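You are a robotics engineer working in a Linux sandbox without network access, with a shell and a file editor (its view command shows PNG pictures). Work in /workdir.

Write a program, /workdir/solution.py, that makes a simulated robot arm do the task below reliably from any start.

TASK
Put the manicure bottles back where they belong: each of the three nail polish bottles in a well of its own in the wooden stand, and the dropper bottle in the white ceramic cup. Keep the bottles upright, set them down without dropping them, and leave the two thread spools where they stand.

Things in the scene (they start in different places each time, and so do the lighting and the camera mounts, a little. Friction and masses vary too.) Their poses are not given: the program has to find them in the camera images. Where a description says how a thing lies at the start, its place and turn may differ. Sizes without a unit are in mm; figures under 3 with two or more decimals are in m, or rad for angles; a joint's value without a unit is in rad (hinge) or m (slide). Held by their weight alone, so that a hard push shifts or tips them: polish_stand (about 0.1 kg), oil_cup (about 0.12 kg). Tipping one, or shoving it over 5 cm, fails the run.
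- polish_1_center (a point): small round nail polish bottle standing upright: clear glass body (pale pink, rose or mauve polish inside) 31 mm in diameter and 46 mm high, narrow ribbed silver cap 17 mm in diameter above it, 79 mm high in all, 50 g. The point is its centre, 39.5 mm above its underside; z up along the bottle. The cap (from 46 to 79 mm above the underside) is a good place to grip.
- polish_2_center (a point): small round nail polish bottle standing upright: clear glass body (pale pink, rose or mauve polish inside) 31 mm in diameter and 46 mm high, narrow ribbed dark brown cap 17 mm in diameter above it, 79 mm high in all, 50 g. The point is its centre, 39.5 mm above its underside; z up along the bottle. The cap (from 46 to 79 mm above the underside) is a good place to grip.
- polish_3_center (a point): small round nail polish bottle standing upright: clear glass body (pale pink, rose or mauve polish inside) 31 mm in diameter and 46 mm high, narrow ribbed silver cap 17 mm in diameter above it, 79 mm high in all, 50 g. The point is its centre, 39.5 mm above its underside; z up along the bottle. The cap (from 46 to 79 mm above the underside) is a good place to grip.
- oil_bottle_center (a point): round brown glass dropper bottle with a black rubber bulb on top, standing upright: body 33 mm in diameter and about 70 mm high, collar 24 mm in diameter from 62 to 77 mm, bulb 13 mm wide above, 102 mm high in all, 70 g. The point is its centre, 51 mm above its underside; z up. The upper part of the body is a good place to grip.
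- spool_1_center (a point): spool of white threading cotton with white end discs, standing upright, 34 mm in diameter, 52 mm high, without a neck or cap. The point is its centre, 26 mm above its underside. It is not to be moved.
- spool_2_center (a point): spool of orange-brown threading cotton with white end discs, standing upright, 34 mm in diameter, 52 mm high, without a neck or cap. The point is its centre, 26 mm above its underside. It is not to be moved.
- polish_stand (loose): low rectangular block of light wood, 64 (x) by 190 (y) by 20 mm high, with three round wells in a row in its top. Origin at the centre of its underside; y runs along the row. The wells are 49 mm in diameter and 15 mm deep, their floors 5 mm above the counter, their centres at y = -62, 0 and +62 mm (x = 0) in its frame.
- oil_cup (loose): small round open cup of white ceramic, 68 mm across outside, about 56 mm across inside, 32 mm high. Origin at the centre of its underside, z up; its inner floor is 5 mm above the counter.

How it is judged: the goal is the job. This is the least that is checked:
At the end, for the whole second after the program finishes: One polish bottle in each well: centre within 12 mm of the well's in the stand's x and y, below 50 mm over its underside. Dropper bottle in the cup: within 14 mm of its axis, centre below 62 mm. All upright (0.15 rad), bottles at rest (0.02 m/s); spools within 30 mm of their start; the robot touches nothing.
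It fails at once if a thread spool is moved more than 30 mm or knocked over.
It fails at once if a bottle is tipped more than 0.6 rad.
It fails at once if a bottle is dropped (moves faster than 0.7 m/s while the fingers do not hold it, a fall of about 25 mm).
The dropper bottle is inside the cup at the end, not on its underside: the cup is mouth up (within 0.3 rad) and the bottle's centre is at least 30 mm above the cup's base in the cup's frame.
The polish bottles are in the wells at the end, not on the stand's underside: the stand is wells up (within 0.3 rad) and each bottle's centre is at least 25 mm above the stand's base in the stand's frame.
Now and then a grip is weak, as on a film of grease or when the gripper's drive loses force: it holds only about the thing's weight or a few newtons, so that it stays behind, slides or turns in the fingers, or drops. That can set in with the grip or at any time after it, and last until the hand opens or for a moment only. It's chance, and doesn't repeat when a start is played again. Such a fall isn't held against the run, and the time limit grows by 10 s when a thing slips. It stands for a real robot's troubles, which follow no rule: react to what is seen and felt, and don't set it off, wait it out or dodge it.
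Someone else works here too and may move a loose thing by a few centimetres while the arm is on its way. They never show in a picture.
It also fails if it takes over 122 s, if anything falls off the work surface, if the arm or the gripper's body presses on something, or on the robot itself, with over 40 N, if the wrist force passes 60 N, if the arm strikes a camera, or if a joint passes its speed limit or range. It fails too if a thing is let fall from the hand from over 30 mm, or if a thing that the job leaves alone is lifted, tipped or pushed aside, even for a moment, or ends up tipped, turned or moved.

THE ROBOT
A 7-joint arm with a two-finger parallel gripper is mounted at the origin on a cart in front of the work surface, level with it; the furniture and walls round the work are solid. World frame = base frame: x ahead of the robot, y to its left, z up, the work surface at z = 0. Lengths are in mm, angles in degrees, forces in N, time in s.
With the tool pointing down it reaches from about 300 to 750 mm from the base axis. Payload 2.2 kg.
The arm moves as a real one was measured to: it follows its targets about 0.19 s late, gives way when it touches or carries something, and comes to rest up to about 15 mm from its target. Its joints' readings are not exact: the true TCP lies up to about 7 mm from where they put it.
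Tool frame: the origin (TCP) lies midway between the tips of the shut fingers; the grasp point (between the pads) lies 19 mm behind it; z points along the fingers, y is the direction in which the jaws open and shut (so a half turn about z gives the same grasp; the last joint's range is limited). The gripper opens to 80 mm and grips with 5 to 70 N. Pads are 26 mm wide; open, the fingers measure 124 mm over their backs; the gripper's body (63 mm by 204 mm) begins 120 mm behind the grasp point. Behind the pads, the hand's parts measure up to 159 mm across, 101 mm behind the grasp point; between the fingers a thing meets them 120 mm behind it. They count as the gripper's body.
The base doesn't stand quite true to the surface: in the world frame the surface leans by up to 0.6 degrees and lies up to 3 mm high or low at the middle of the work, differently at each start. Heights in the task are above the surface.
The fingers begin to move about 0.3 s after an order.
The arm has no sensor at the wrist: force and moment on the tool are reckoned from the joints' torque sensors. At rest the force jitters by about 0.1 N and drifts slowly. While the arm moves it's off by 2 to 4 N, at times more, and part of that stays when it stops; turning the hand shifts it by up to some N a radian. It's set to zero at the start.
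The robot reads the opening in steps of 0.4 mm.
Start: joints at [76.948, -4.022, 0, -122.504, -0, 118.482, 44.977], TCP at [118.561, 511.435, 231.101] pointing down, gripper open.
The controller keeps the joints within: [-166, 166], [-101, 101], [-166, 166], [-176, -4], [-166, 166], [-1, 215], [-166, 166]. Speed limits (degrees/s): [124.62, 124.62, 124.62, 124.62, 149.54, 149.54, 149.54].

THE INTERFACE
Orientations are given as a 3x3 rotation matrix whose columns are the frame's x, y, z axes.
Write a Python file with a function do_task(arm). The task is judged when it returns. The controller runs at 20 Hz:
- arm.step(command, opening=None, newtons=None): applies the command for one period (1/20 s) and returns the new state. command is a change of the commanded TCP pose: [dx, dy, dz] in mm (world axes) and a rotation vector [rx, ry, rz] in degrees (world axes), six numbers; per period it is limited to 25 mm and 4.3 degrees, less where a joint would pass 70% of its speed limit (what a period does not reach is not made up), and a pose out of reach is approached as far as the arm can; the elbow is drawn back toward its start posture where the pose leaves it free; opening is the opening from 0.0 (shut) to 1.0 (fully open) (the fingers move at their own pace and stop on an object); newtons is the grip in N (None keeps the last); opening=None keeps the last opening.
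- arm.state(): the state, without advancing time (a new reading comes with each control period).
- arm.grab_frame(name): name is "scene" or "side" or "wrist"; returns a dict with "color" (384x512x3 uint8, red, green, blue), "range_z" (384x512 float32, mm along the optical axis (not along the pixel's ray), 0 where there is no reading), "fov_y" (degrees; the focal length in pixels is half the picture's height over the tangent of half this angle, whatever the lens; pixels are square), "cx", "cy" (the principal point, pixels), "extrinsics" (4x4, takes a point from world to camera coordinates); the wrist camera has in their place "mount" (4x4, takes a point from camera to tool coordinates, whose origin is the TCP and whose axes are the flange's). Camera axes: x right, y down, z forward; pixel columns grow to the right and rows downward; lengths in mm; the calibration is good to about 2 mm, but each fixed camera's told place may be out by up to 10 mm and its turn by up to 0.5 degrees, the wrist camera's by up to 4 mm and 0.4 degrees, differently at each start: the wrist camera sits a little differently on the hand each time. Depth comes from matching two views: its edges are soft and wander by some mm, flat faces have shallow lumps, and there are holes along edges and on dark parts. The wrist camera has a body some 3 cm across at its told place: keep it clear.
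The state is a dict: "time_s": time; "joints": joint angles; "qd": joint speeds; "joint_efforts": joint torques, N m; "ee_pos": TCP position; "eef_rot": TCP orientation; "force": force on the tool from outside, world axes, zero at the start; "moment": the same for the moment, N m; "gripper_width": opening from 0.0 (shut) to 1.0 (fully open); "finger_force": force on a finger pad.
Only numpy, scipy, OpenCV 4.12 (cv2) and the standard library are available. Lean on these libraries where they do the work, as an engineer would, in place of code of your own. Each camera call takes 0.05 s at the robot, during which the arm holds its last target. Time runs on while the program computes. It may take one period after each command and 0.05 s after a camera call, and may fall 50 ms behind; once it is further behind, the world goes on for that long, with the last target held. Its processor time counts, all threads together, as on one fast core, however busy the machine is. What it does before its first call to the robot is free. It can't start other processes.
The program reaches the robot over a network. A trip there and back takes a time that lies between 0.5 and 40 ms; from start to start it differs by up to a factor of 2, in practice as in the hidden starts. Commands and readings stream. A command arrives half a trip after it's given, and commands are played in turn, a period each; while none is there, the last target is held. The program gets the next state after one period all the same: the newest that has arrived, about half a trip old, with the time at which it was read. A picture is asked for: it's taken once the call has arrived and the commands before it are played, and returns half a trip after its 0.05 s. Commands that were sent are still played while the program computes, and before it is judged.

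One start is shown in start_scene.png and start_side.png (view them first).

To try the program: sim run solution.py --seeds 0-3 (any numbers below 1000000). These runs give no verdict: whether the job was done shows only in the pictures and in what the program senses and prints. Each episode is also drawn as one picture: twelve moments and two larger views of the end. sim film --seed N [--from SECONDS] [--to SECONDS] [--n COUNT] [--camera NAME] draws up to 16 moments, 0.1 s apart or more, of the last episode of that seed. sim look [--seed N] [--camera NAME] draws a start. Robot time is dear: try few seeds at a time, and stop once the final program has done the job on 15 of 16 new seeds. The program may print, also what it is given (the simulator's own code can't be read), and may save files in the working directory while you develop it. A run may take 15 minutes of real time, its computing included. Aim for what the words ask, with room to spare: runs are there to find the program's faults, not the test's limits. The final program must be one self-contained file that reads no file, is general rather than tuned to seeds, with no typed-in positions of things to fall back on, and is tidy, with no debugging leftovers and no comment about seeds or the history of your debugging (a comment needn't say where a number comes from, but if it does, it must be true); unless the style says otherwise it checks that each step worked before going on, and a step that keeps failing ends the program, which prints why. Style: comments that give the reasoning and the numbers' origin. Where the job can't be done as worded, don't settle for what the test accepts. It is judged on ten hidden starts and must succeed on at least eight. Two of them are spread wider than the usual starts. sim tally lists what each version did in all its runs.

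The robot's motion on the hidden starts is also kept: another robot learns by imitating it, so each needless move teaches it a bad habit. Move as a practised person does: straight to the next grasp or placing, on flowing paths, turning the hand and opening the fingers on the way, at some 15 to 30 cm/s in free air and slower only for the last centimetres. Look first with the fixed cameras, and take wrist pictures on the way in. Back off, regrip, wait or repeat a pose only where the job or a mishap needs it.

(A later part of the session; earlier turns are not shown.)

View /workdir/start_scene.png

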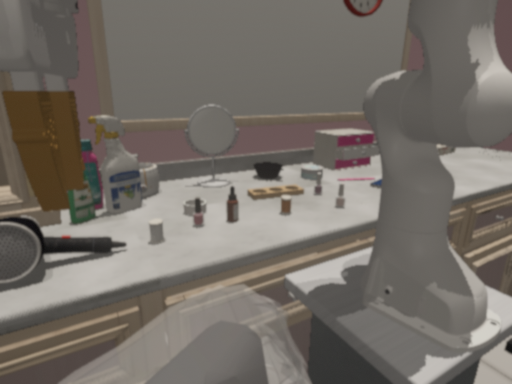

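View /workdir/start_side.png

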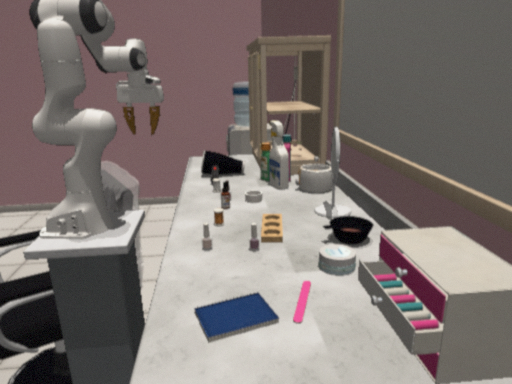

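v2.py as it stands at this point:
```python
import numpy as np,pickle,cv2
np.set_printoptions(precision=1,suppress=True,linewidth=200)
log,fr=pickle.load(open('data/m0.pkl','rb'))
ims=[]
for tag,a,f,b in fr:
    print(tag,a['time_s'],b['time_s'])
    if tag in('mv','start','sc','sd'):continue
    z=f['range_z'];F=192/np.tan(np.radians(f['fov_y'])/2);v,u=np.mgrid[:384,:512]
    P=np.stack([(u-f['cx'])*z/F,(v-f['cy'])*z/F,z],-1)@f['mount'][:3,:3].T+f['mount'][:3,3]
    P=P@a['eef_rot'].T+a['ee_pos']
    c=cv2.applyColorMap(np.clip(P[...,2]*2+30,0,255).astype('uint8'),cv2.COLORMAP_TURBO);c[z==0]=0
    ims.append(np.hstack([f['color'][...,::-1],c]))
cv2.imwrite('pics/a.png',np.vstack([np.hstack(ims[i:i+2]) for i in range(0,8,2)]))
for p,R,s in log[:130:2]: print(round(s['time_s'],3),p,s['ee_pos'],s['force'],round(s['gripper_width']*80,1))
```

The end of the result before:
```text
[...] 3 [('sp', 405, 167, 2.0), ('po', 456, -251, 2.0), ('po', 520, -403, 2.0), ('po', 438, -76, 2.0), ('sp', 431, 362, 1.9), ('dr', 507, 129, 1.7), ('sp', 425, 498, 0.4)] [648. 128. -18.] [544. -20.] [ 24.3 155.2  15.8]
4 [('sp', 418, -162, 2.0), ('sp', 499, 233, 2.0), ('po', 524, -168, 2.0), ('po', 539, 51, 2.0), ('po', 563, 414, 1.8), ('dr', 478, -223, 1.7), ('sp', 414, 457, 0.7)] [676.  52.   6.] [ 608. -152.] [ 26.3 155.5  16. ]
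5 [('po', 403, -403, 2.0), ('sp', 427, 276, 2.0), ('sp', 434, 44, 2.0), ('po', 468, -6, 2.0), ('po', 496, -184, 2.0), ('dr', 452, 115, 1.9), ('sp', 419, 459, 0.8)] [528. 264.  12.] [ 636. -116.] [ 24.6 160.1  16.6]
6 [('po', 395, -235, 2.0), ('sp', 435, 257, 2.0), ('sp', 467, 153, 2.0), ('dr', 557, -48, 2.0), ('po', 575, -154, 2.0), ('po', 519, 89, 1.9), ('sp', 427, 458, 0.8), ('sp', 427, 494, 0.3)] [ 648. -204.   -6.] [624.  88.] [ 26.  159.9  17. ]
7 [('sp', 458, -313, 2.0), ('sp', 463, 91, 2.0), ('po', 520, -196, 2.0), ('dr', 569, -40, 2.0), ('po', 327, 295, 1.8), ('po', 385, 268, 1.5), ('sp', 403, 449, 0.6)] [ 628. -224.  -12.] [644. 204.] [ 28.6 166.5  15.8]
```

```bash
cd /workdir; cat > go.sh <<'E'
#!/bin/bash
# dev helper: run with logging, name logs by seed
if [ -f p2.py ]; then cat p1.py p2.py > solution.py; fi
cat solution.py dbg.py $2 > dev.py; sim run dev.py --seeds $1 | tee out.txt | grep -v '^    log\|printed'
awk '/^seed [0-9]+:/{s=$2;sub(":","",s)} /^    log /{print s,$2}' out.txt | while read s k; do mv data/r$k.txt data/R$s.txt; mv data/r$k.pkl data/R$s.pkl; done
E
chmod +x go.sh; ./go.sh 0-1; cat data/R0.txt data/R1.txt
```

```text
seed 0: ran (6.3 s, 0.07 s of it while the program computed)
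  peaks (forces smoothed over 0.04 s; joint_speed as a share of its limit): {'wrist_N': 1.75, 'joint_speed': 0.33}
    Stopped: the fingers closed to 29 mm, not on the dropper bottle.
seed 1: ran (12.72 s, 0.07 s of it while the program computed)
  peaks (forces smoothed over 0.04 s; joint_speed as a share of its limit): {'wrist_N': 7.29, 'joint_speed': 0.51}
    Stopped: the fingers closed to 29 mm, not on the dropper bottle.
seed 0 drawn, picture: /workdir/pics/film_11_0.png
seed 1 drawn, picture: /workdir/pics/film_11_1.png
2 run
stock [('sp', ([ 402., -132.])), ('po', ([437., 274.])), ('po', ([ 482., -413.])), ('sp', ([483.,  37.])), ('po', ([551., -58.])), ('dr', ([532., 390.]))] [ 498. -222.    9.] [612. 240.]
2.0 tcp [411.8 422.1 181. ] [('dr', ([545.2, 392.4]), 100.4, 1.0)]
2.38 tcp [501.1 402.9 166.4] [('dr', ([546.5, 390.8]), 100.8, 1.0), ('po', ([448. , 275.8]), 79.1, 1.0)]
2.77 tcp [551.  388.9 123.5] [('dr', ([545.9, 391.6]), 100.1, 1.0)]
stock [('sp', ([424.,  48.])), ('sp', ([ 476., -246.])), ('po', ([ 524., -180.])), ('po', ([537., 215.])), ('dr', ([496., -14.])), ('po', ([493.,  89.]))] [690. -62.  -3.] [604.  84.]
2.27 tcp [423.3 286.  160.3] [('po', ([542.3, 215.1]), 79.5, 1.0)]
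2.71 tcp [509.4 234.8 142.3] [('po', ([541.8, 214.3]), 79.3, 0.5), ('po', ([496.3,  93.1]), 74.4, 0.5)]
2.98 tcp [544.  210.4 112.8] [('po', ([539.1, 216.1]), 79.7, 1.0)]
3.51 tcp [546.3 219.1  78.1] [('po', ([538.8, 216.1]), 79.7, 1.0)]
4.66 PICKED [ 1.   2.7 48.7] 14.0 25.0 [66.9  0. ]
5.96 tcp [605.  103.6 133. ] holder 2 True [690.1  -6.8] Hold(foot=([-0.9,  0. , 47.9]), lean=0.0)
6.38 tcp [665.4  26.4 124.6] holder 2 True [688.9  -8.2] Hold(foot=([-1. ,  0. , 47.9]), lean=0.0)
6.72 tcp [689.1 -13.4  95.9] holder 2 True [688.3  -7.8] Hold(foot=([-1.1,  0. , 47.9]), lean=0.0)
7.52 PLACED [ 9.1  1.8 52.1] [26.9  0. ]
8.2 tcp [697.2  -6.   88.2] holder 2 True [687.7  -7.9] None
8.58 tcp [641.8 -10.6 134. ] [('po', ([490.7,  87.7]), 79.5, 1.0)]
8.97 tcp [539.6 -12.2 147.4] [('po', ([491.8,  87.1]), 79.7, 1.0), ('dr', ([498.6, -14.3]), 100.7, 1.0)]
9.35 tcp [482.7 -11.5 125.1] [('dr', ([500.4, -14.3]), 101.1, 1.0), ('po', ([493.4,  88.4]), 79.8, 1.0), ('sp', ([427.6,  48.9]), 53.4, 0.5)]
```

```bash
cd /workdir; cat > st.py <<'E'
import sys,pickle,numpy as np
np.set_printoptions(precision=1,suppress=True,linewidth=220)
L=pickle.load(open(f'data/R{sys.argv[1]}.pkl','rb'))
for p,e,t,s in L['steps'][::int(sys.argv[4]) if len(sys.argv)>4 else 1]:
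    if float(sys.argv[2])<s['time_s']<float(sys.argv[3]): print(f"{s['time_s']:.2f}",p[:4],s['ee_pos'],'e',e,'t',t[:3],'F',s['force'],round(s['gripper_width']*80,1),round(s['finger_force']))
E
cat > vw.py <<'E'
import sys,pickle,numpy as np,cv2
L=pickle.load(open(f'data/R{sys.argv[1]}.pkl','rb'));ims=[]
for t,f,*_ in L['views']:
    if float(sys.argv[2])<t<float(sys.argv[3]):
        im=f['color'][...,::-1].copy();cv2.putText(im,f'{t:.2f}',(5,25),0,.8,(0,0,255),2);ims.append(im)
while len(ims)%3: ims.append(ims[0]*0)
cv2.imwrite('pics/a.png',np.vstack([np.hstack(ims[i:i+3]) for i in range(0,len(ims),3)]))
E
python3 st.py 1 2.5 8.3; python3 vw.py 1 3.4 8.3
```

View /workdir/pics/a.png

```text
2.52 [524.2 227.5 134.6  67.4] [481.  252.2 148.7] e [ 2.3  3.8 -0.7  0.7  0.7 -0.4] t [11.6  3.9 -3.7] F [-3.   2.   0.3] 47.8 0
2.58 [530.1 223.5 129.3  67.2] [491.7 246.2 146.9] e [ 2.7  2.3 -0.9  0.5  0.6 -0.4] t [11.9  4.2 -3.8] F [-1.8  2.   0.1] 47.8 0
2.62 [536.3 219.2 120.5  67.1] [502.7 239.5 144.6] e [ 3.3  0.7 -1.7  0.3  0.6 -0.4] t [12.3  4.3 -4. ] F [-1.2  1.7  0.9] 47.8 0
2.76 [540.1 216.2 109.7  67. ] [527.8 221.4 134. ] e [ 2.9  1.  -4.8  0.1  0.4 -0.2] t [12.7  4.4 -4.6] F [-0.2 -0.1  0.9] 47.8 0
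2.81 [541.8 214.7  99.   67. ] [534.4 215.9 128.6] e [ 0.4  3.4 -4.5  0.1  0.3 -0.1] t [12.8  4.8 -5.2] F [0.2 0.  0.6] 47.8 0
2.86 [541.9 214.5  92.1  66.9] [539.2 212.1 122.9] e [-1.9  5.9 -3.4  0.2  0.1  0. ] t [12.5  5.6 -5.6] F [-0.4 -0.4  1.2] 47.8 0
2.91 [541.9 214.5  88.8  66.9] [542.9 210.4 116.6] e [-3.4  7.3 -3.2  0.4  0.   0.1] t [12.1  6.5 -6. ] F [-1.1 -0.4  1.8] 47.8 0
3.03 [540.9 215.   88.7  66.9] [546.5 211.5  97. ] e [-6.1  5.8 -0.8  0.5  0.   0. ] t [11.3  7.2 -6.1] F [0.9 0.2 1.1] 47.8 0
3.08 [540.3 215.4  88.7  66.9] [546.3 212.7  89.8] e [-5.2  3.6  0.2  0.5 -0.1 -0.1] t [10.7  7.7 -6.1] F [-0.9  0.2  0.5] 47.8 0
3.13 [539.9 215.7  88.7  66.9] [545.6 214.   84.2] e [-4.4  1.8  2.6  0.7 -0.2 -0.2] t [10.1  7.9 -5.8] F [-0.1  0.5  0.1] 47.8 0
3.18 [539.6 215.8  87.   66.9] [544.9 215.4  80.6] e [-4.   0.6  5.6  0.8 -0.3 -0.3] t [ 9.6  8.  -5.1] F [-0.1  0.1 -0. ] 47.8 0
3.23 [539.4 215.9  83.7  66.9] [544.4 216.8  78.8] e [-3.6 -0.6  8.2  0.9 -0.4 -0.4] t [ 9.2  7.9 -4. ] F [ 0.3 -0.1 -0.1] 47.8 0
3.28 [539.3 216.   79.3  66.9] [544.1 218.   78.5] e [-3.5 -1.7 10.   0.9 -0.4 -0.6] t [ 8.7  7.7 -2.8] F [-0.2 -0.1  0.7] 47.8 0
3.33 [539.2 216.   73.9  66.9] [544.6 218.8  78.5] e [-3.8 -2.6  9.8  0.8 -0.4 -0.7] t [ 8.3  7.3 -1.6] F [-0.9 -0.3  0.6] 47.8 0
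3.38 [539.2 216.1  69.3  66.9] [545.2 219.2  78.5] e [-4.6 -3.2  8.6  0.7 -0.3 -0.7] t [ 7.7  6.9 -0.5] F [-1.3 -0.3  0.6] 47.8 0
3.43 [539.2 216.1  64.4  66.9] [546.  219.2  78.4] e [-5.6 -3.4  6.6  0.6 -0.2 -0.7] t [7.  6.5 0.3] F [-1.2  0.1  0.8] 47.8 0
3.56 [539.  216.1  61.2  66.9] [546.8 218.4  75.9] e [-7.6 -2.9 -1.9  0.2  0.  -0.5] t [6.  6.2 0.1] F [0.1 1.2 0.6] 47.8 0
3.61 [539.  216.1  58.6  66.9] [546.3 217.6  73.8] e [-7.6 -2.3 -4.6  0.1  0.1 -0.4] t [ 5.1  5.9 -0.5] F [0.3 1.2 0.3] 47.8 0
3.66 [538.9 216.1  56.8  66.9] [545.5 216.9  71.5] e [-7.1 -1.6 -5.9  0.   0.1 -0.3] t [ 4.2  5.7 -1.2] F [0.  0.6 0.7] 47.8 0
3.71 [538.9 216.1  55.8  66.9] [544.7 216.5  68.7] e [-6.4 -0.8 -6.5 -0.   0.1 -0.2] t [ 3.4  5.6 -2. ] F [0.4 0.9 0.3] 47.8 0
3.76 [538.9 216.1  55.1  66.9] [543.6 216.4  65.5] e [-5.6 -0.4 -6.3 -0.   0.1 -0.2] t [ 2.7  5.5 -2.8] F [ 0.1  1.4 -0.5] 47.8 0
3.81 [538.9 216.1  55.1  66.9] [542.5 216.4  62. ] e [-4.6 -0.3 -4.8 -0.   0.  -0.2] t [ 2.1  5.5 -3.4] F [-0.7  1.5 -0.2] 47.8 0
3.86 [538.9 216.1  55.1  66.9] [541.3 216.6  58.7] e [-3.5 -0.3 -3.1 -0.   0.  -0.2] t [ 1.7  5.4 -3.8] F [-0.5  0.7  0.3] 47.8 0
3.91 [538.9 216.1  55.1  66.9] [540.4 216.9  55.7] e [-2.4 -0.5 -1.5 -0.  -0.  -0.3] t [ 1.4  5.4 -4. ] F [-0.6  0.5  1.2] 47.8 0
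3.96 [538.9 216.1  54.8  66.9] [539.6 217.1  53.4] e [-1.5 -0.8  0.4 -0.  -0.1 -0.3] t [ 1.2  5.3 -3.9] F [-0.4  0.5  1.1] 47.8 0
4.01 [538.8 216.1  54.7  66.9] [539.1 217.4  51.9] e [-0.7 -1.1  2.1 -0.  -0.2 -0.4] t [ 1.1  5.1 -3.7] F [-0.7  0.5  0.7] 47.8 0
4.06 [538.8 216.1  54.7  66.9] [539.  217.7  51.2] e [-0.3 -1.4  3.3 -0.  -0.2 -0.4] t [ 1.1  4.9 -3.3] F [-0.7  0.6  0.6] 47.8 0
4.11 [538.8 216.1  54.7  66.9] [539.  217.9  51.1] e [-0.1 -1.6  3.8 -0.1 -0.2 -0.4] t [ 1.1  4.7 -2.8] F [-0.3  0.9  0.7] 47.8 0
4.16 [538.8 216.1  54.7  66.9] [539.3 217.9  51. ] e [-0.2 -1.8  3.9 -0.2 -0.2 -0.4] t [ 1.1  4.5 -2.3] F [-0.8  0.6  0.5] 47.8 0
4.21 [538.8 216.1  54.7  66.9] [539.5 217.9  51. ] e [-0.4 -1.9  3.9 -0.2 -0.2 -0.3] t [ 1.   4.3 -1.8] F [-0.7  0.3  0.4] 47.8 0
4.26 [538.8 216.1  54.7  66.9] [539.7 217.7  50.9] e [-0.7 -1.8  3.8 -0.3 -0.2 -0.3] t [ 0.9  4.1 -1.3] F [-0.9  0.3  0.5] 47.1 0
4.31 [538.8 216.1  54.7  66.9] [539.9 217.6  50.8] e [-0.9 -1.6  3.8 -0.4 -0.2 -0.2] t [ 0.8  3.9 -0.9] F [-1.   0.6  0.4] 43.9 0
4.36 [538.8 216.1  54.7  66.9] [539.9 217.5  50.7] e [-0.9 -1.6  3.8 -0.4 -0.2 -0.2] t [ 0.8  3.9 -0.9] F [-1.4  0.9  0.1] 39.6 0
4.41 [538.8 216.1  54.7  66.9] [539.9 217.6  50.6] e [-0.9 -1.6  3.8 -0.4 -0.2 -0.2] t [ 0.8  3.9 -0.9] F [-1.5  0.7  0.3] 34.9 0
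4.46 [538.8 216.1  54.7  66.9] [539.9 217.7  50.6] e [-0.9 -1.6  3.8 -0.4 -0.2 -0.2] t [ 0.8  3.9 -0.9] F [-1.5  0.3  0.2] 29.9 0
4.51 [538.8 216.1  54.7  66.9] [539.8 217.9  50.5] e [-0.9 -1.6  3.8 -0.4 -0.2 -0.2] t [ 0.8  3.9 -0.9] F [-1.3  0.  -0.1] 24.8 0
4.56 [538.8 216.1  54.7  66.9] [539.7 218.2  50.4] e [-0.9 -1.6  3.8 -0.4 -0.2 -0.2] t [ 0.8  3.9 -0.9] F [-1.3  0.3 -0.2] 20.1 0
4.61 [538.8 216.1  54.7  66.9] [539.6 218.5  50.3] e [-0.9 -1.6  3.8 -0.4 -0.2 -0.2] t [ 0.8  3.9 -0.9] F [-1.5 -0.   0.8] 15.1 7
4.66 [538.8 216.1  54.7  66.9] [539.8 218.8  50.4] e [-0.9 -1.6  3.8 -0.4 -0.2 -0.2] t [ 0.8  3.9 -0.9] F [-1.3 -0.2 -0.2] 14.0 25
4.71 [538.8 216.1  55.8  66.9] [539.7 219.   50.4] e [-1.  -2.7  4.3 -0.8 -0.3 -0.1] t [ 0.7  3.5 -0.3] F [-1.4 -0.4  0.5] 14.0 25
4.76 [538.8 216.1  57.9  66.9] [539.7 219.1  50.4] e [-0.9 -2.9  4.4 -0.9 -0.3 -0.1] t [0.6 3.2 0.2] F [-1.2 -0.3  0.5] 14.0 25
4.81 [538.8 216.1  61.1  66.9] [539.7 219.3  50.4] e [-0.9 -3.   4.3 -0.9 -0.3 -0.1] t [0.5 2.8 0.8] F [-1.2 -0.1 -0.1] 14.0 25
4.86 [538.8 216.1  65.3  66.9] [539.7 219.4  50.6] e [-0.9 -3.2  4.6 -1.  -0.3 -0.1] t [0.4 2.4 1.4] F [-1.  -0.3 -0.4] 14.0 25
4.91 [538.8 216.1  70.6  66.9] [539.9 219.6  51.1] e [-0.9 -3.4  5.1 -1.  -0.3 -0. ] t [0.2 2.  2. ] F [-1.4 -0.5 -0.9] 14.0 25
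4.96 [538.8 216.1  76.9  66.9] [540.5 219.7  52.3] e [-1.1 -3.5  6.  -1.  -0.3  0. ] t [0.1 1.5 2.7] F [-1.4 -0.8 -1.9] 14.0 25
5.01 [538.8 216.1  84.3  66.9] [541.5 219.8  54.5] e [-1.7 -3.6  7.1 -1.  -0.1  0. ] t [-0.1  1.1  3.6] F [-1.3 -0.6 -2.2] 14.0 25
5.06 [539.6 215.   91.8  66.8] [542.6 220.1  57.8] e [-2.7 -3.8  8.3 -0.9  0.1  0. ] t [-0.4  0.6  4.7] F [-1.2  0.2 -2.4] 14.0 25
5.11 [541.2 212.8  99.3  66.3] [543.  220.1  62.3] e [-3.8 -4.   9.4 -0.9  0.4  0. ] t [-0.9  0.1  5.8] F [-0.4  0.6 -1.8] 14.0 25
5.16 [543.5 209.5 105.8  65.7] [542.8 220.   68. ] e [-4.2 -4.1 10.5 -0.8  0.5  0. ] t [-1.4 -0.4  7.2] F [-0.6  0.8 -1.6] 14.0 25
5.21 [548.3 202.8 113.1  64.5] [542.3 219.5  75.1] e [-3.7 -4.2 11.1 -0.7  0.6 -0. ] t [-1.9 -0.9  8.5] F [-0.   1.2 -2.2] 14.0 25
5.33 [554.6 194.  118.6  62.9] [543.2 215.4  97.4] e [-0.8 -5.5  8.7 -0.6  0.4 -0.2] t [-2.  -1.6  9.6] F [-1.5  1.4 -1.4] 14.0 25
5.38 [562.4 183.1 122.   60.8] [545.  212.5 106.4] e [ 0.4 -6.1  5.7 -0.6  0.4 -0.2] t [-1.9 -2.4 10.3] F [-0.9  0.4 -0.6] 14.0 25
5.43 [571.2 170.8 123.4  58.6] [547.  209.  114.1] e [ 0.6 -5.8  1.5 -0.7  0.4 -0.3] t [-1.9 -3.1 10.5] F [-2.1  0.2 -0.9] 14.0 25
5.48 [578.4 160.7 123.8  56.7] [549.6 204.1 120.3] e [ 1.6 -6.5 -1.7 -0.8  0.5 -0.5] t [-1.7 -3.9 10.3] F [-2.4  2.3 -0.9] 14.0 25
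5.53 [585.7 150.5 124.2  54.8] [553.5 197.  125.3] e [ 3.4 -7.7 -4.1 -0.9  0.5 -0.7] t [-1.2 -4.9  9.8] F [-1.7  3.3 -0.3] 14.0 25
5.58 [592.9 140.4 124.5  52.9] [559.  187.4 129.1] e [ 4.4 -7.7 -6.9 -0.9  0.6 -0.6] t [-0.7 -5.8  9. ] F [-2.7  1.8 -0.2] 14.0 25
5.63 [600.2 130.2 124.9  51.1] [565.1 175.6 131.9] e [ 5.4 -7.1 -8.3 -0.9  0.6 -0.7] t [-0.  -6.7  7.9] F [-2.5  1.5  0.2] 14.0 25
5.68 [607.4 120.  125.3  49.2] [571.7 162.5 133.8] e [ 6.9 -6.  -9.2 -0.8  0.7 -0.8] t [ 0.8 -7.5  6.8] F [-2.4  1.8  0.2] 14.0 25
5.73 [614.7 109.9 125.7  47.3] [578.7 148.8 134.7] e [  8.   -3.6 -10.1  -0.6   0.7  -0.9] t [ 1.8 -7.9  5.5] F [-2.7  1.6  1.2] 14.0 25
5.78 [622.   99.7 126.   45.4] [586.  135.1 134.9] e [  8.4  -0.3 -10.5  -0.4   0.7  -0.9] t [ 2.9 -8.   4.2] F [-2.6 -0.4 -0.4] 14.0 25
5.83 [629.2  89.5 126.4  43.5] [593.5 121.8 134.4] e [  8.4   3.2 -10.3  -0.2   0.7  -0.9] t [ 3.9 -7.6  2.9] F [-2.5  0.9 -0.1] 14.0 25
5.88 [639.4  75.3 126.9  40.9] [601.1 109.4 133.5] e [ 8.2  6.3 -9.4  0.1  0.7 -0.8] t [ 5.  -6.8  1.7] F [-3.6  1.  -0.5] 14.0 25
6.01 [648.8  58.8 126.1  38.3] [620.8  81.7 130.7] e [ 7.3 10.1 -5.9  0.9  0.5 -0.7] t [ 5.9 -5.5  1. ] F [-3.3 -0.1 -0.4] 14.0 25
6.06 [658.4  43.1 125.7  35.6] [628.4  72.4 129.5] e [ 6.5 10.6 -4.4  1.1  0.4 -0.5] t [ 6.7 -4.2  0.5] F [-1.3 -0.7  0.2] 14.0 25
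6.11 [666.9  29.8 124.8  33.3] [634.8  65.  128.1] e [ 4.4 12.1 -2.9  1.4  0.4 -0.4] t [ 7.2 -2.7  0.1] F [-4.2  1.3 -1.3] 14.0 25
6.16 [672.6  20.9 123.   31.8] [640.9  58.2 126.9] e [ 4.  10.2 -1.5  1.5  0.3 -0.6] t [ 7.7 -1.4 -0.1] F [-5.2  1.9 -1.1] 14.0 25
6.21 [677.6  13.4 120.2  30.5] [647.6  50.4 126.2] e [ 4.8  6.3 -0.4  1.4  0.2 -0.7] t [ 8.3 -0.6 -0.1] F [-5.4  2.1 -0.1] 14.0 25
6.26 [681.8   7.1 116.3  29.4] [654.8  41.3 125.8] e [ 4.2  4.1 -0.2  1.3  0.1 -0.4] t [ 8.9 -0.1 -0.2] F [-4.8  2.1 -0.2] 14.0 25
6.31 [686.3   0.6 109.3  28.2] [662.1  31.4 125.3] e [ 4.1  1.6 -0.7  1.1  0.  -0.3] t [ 9.4  0.1 -0.3] F [-4.5  0.8 -0.4] 14.0 25
6.43 [688.9  -4.3 100.8  27.4] [678.2   7.2 120.7] e [ 3.4  0.1 -3.4  0.8  0.  -0.4] t [ 9.8  0.1 -0.7] F [-3.5  0.8  0.1] 14.0 25
6.48 [690.1  -6.8  91.8  27. ] [683.   -0.9 117.2] e [ 1.8  2.7 -4.3  0.7  0.1 -0.1] t [10.   0.4 -1.2] F [-2.4 -1.4 -0.5] 14.0 25
6.53 [690.1  -7.3  83.2  26.9] [686.4  -7.  112.9] e [ 0.1  6.1 -3.7  0.6  0.   0.1] t [10.   1.2 -1.7] F [-3.3 -0.2  0.9] 14.0 25
6.58 [690.   -7.5  77.2  26.9] [688.6 -11.1 107.6] e [-0.8  8.2 -3.7  0.6 -0.   0.2] t [ 9.9  2.2 -2.1] F [-3.6 -0.2  1.6] 14.0 25
6.63 [689.9  -7.6  70.   26.9] [689.2 -13.4 101.1] e [-1.   9.1 -4.2  0.6 -0.2  0.3] t [ 9.8  3.4 -2.7] F [-2.7 -0.8  2. ] 14.0 25
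6.77 [689.7  -7.5  63.9  26.9] [688.9 -11.7  80. ] e [ 0.8  6.7 -2.7  0.6 -1.1  0.5] t [ 9.9  4.2 -3. ] F [-4.  -1.3  0.9] 14.0 25
6.82 [689.6  -7.4  59.8  26.9] [688.7  -9.8  72.6] e [ 1.1  4.3 -0.9  0.5 -1.3  0.5] t [10.   4.7 -3.1] F [-3.6  0.5 -0.6] 14.0 25
6.87 [689.5  -7.4  56.8  26.9] [688.8  -8.   66.6] e [ 1.3  2.3  1.6  0.5 -1.5  0.5] t [10.2  5.  -2.9] F [-3.9  0.6 -0.2] 14.0 25
6.92 [689.4  -7.3  54.9  26.9] [689.9  -6.4  61.9] e [ 1.1  0.5  3.6  0.6 -1.5  0.5] t [10.3  5.1 -2.5] F [-4.2 -0.  -0.2] 14.0 25
6.97 [689.4  -7.3  53.6  26.9] [691.3  -5.2  58.1] e [-0.1 -1.1  4.6  0.6 -1.4  0.4] t [10.3  5.  -1.9] F [-3.4  0.2  0.9] 14.0 25
7.02 [689.4  -7.3  52.6  26.9] [692.8  -4.5  55.3] e [-1.6 -2.3  5.4  0.5 -1.2  0.3] t [10.1  4.7 -1.2] F [-3.4 -0.6  0.6] 14.0 25
7.07 [689.3  -7.3  52.   26.9] [694.2  -4.5  54.8] e [-3.2 -2.9  5.   0.5 -1.   0.3] t [ 9.7  4.3 -0.6] F [-4.  -1.4  1.6] 14.0 25
7.12 [689.3  -7.3  51.7  26.9] [695.6  -4.8  54.8] e [-4.7 -2.9  2.4  0.4 -0.7  0.3] t [ 9.1  3.9 -0.3] F [-5.7 -0.5  2.3] 14.0 25
7.17 [689.3  -7.3  51.7  26.9] [696.5  -5.3  54.7] e [-6.2 -2.5  0.3  0.3 -0.5  0.4] t [ 8.4  3.6 -0.2] F [-5.6 -0.2  1.5] 14.0 25
7.22 [689.3  -7.3  51.7  26.9] [697.2  -5.9  54.7] e [-7.1 -2.  -1.   0.1 -0.3  0.5] t [ 7.5  3.4 -0.4] F [-6.  -0.1  3.1] 14.0 25
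7.27 [689.3  -7.3  51.7  26.9] [697.8  -6.3  54.6] e [-7.1 -2.  -1.   0.1 -0.3  0.5] t [ 7.5  3.4 -0.4] F [-6.5 -0.2  4.5] 14.0 25
7.32 [689.3  -7.3  51.7  26.9] [698.2  -6.6  54.6] e [-7.1 -2.  -1.   0.1 -0.3  0.5] t [ 7.5  3.4 -0.4] F [-6.7 -0.1  5. ] 14.0 25
7.37 [689.3  -7.3  51.7  26.9] [698.5  -6.7  54.6] e [-7.1 -2.  -1.   0.1 -0.3  0.5] t [ 7.5  3.4 -0.4] F [-6.7 -0.3  5. ] 15.1 6
7.42 [689.3  -7.3  51.7  26.9] [698.6  -6.5  54.4] e [-7.1 -2.  -1.   0.1 -0.3  0.5] t [ 7.5  3.4 -0.4] F [-5.8 -0.6  1.2] 18.3 0
7.47 [689.3  -7.3  51.7  26.9] [698.1  -6.3  53.2] e [-7.1 -2.  -1.   0.1 -0.3  0.5] t [ 7.5  3.4 -0.4] F [-5.7 -0.7  0.7] 22.7 0
7.52 [689.3  -7.3  51.7  26.9] [697.4  -6.   51.9] e [-7.1 -2.  -1.   0.1 -0.3  0.5] t [ 7.5  3.4 -0.4] F [-5.5 -0.5  1.4] 27.3 0
7.57 [689.3  -7.3  52.8  26.9] [696.6  -5.6  50.6] e [-8.1 -1.3 -0.1 -0.7  0.1  0.9] t [ 6.5  3.2 -0.4] F [-5.1 -0.5  1.1] 32.4 0
7.62 [689.3  -7.3  54.9  26.9] [696.1  -5.2  49.7] e [-7.3 -1.7  1.1 -0.8  0.   0.9] t [ 5.6  3.  -0.2] F [-4.8 -0.4  0.6] 36.3 0
7.67 [689.3  -7.3  58.   26.9] [695.7  -4.7  49.1] e [-6.8 -2.1  2.1 -0.9  0.   0.9] t [4.7 2.7 0. ] F [-3.9 -1.2  0.8] 38.1 0
7.72 [689.3  -7.3  62.3  26.9] [695.6  -4.2  48.9] e [-6.4 -2.6  2.9 -1.  -0.   0.9] t [3.9 2.4 0.4] F [-3.8 -1.   1.1] 38.9 0
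7.77 [689.3  -7.3  67.5  26.9] [695.6  -3.9  49.1] e [-6.3 -3.1  3.8 -1.1 -0.   0.9] t [3.1 2.  0.9] F [-3.5 -1.1  1. ] 38.9 0
7.82 [689.3  -7.3  73.9  26.9] [696.   -3.8  50. ] e [-6.3 -3.4  5.1 -1.1 -0.   0.9] t [2.3 1.6 1.5] F [-4.1 -1.   0.3] 38.9 0
7.87 [689.3  -7.3  81.3  26.9] [696.7  -3.9  51.9] e [-6.7 -3.5  6.5 -1.   0.   0.7] t [1.5 1.2 2.3] F [-4.1 -0.8 -1.3] 38.9 0
7.92 [688.2  -7.3  89.   26.9] [697.9  -4.2  55.2] e [-7.4 -3.4  7.9 -0.9  0.2  0.6] t [0.6 0.7 3.3] F [-5.1 -1.1 -2. ] 38.9 0
7.97 [685.7  -7.4  97.1  26.9] [699.4  -4.6  59.8] e [-8.6 -3.1  9.1 -0.8  0.4  0.4] t [-0.5  0.4  4.4] F [-3.  -1.5 -1.7] 38.9 0
8.02 [681.8  -7.5 104.3  26.9] [700.1  -4.9  65.9] e [-10.   -2.7   9.9  -0.6   0.7   0.2] t [-1.8  0.   5.7] F [-3.2 -0.5 -2. ] 38.9 0
8.07 [676.6  -7.7 110.8  26.9] [699.9  -5.3  73.3] e [-11.1  -2.4  10.2  -0.5   0.9   0. ] t [-3.1 -0.3  6.9] F [-4.6  0.4 -1.5] 38.9 0
8.12 [666.8  -8.1 118.4  26.9] [698.9  -5.6  81.9] e [-11.8  -2.    9.9  -0.4   1.   -0.1] t [-4.6 -0.5  8.2] F [-3.8 -0.2 -1.3] 38.9 0
8.25 [654.6  -8.5 124.6  26.9] [690.2  -7.  106.9] e [-14.   -1.2   5.4  -0.2   0.9  -0.1] t [-6.4 -0.7  8.8] F [-4.7  0.5 -0.8] 38.9 0
```

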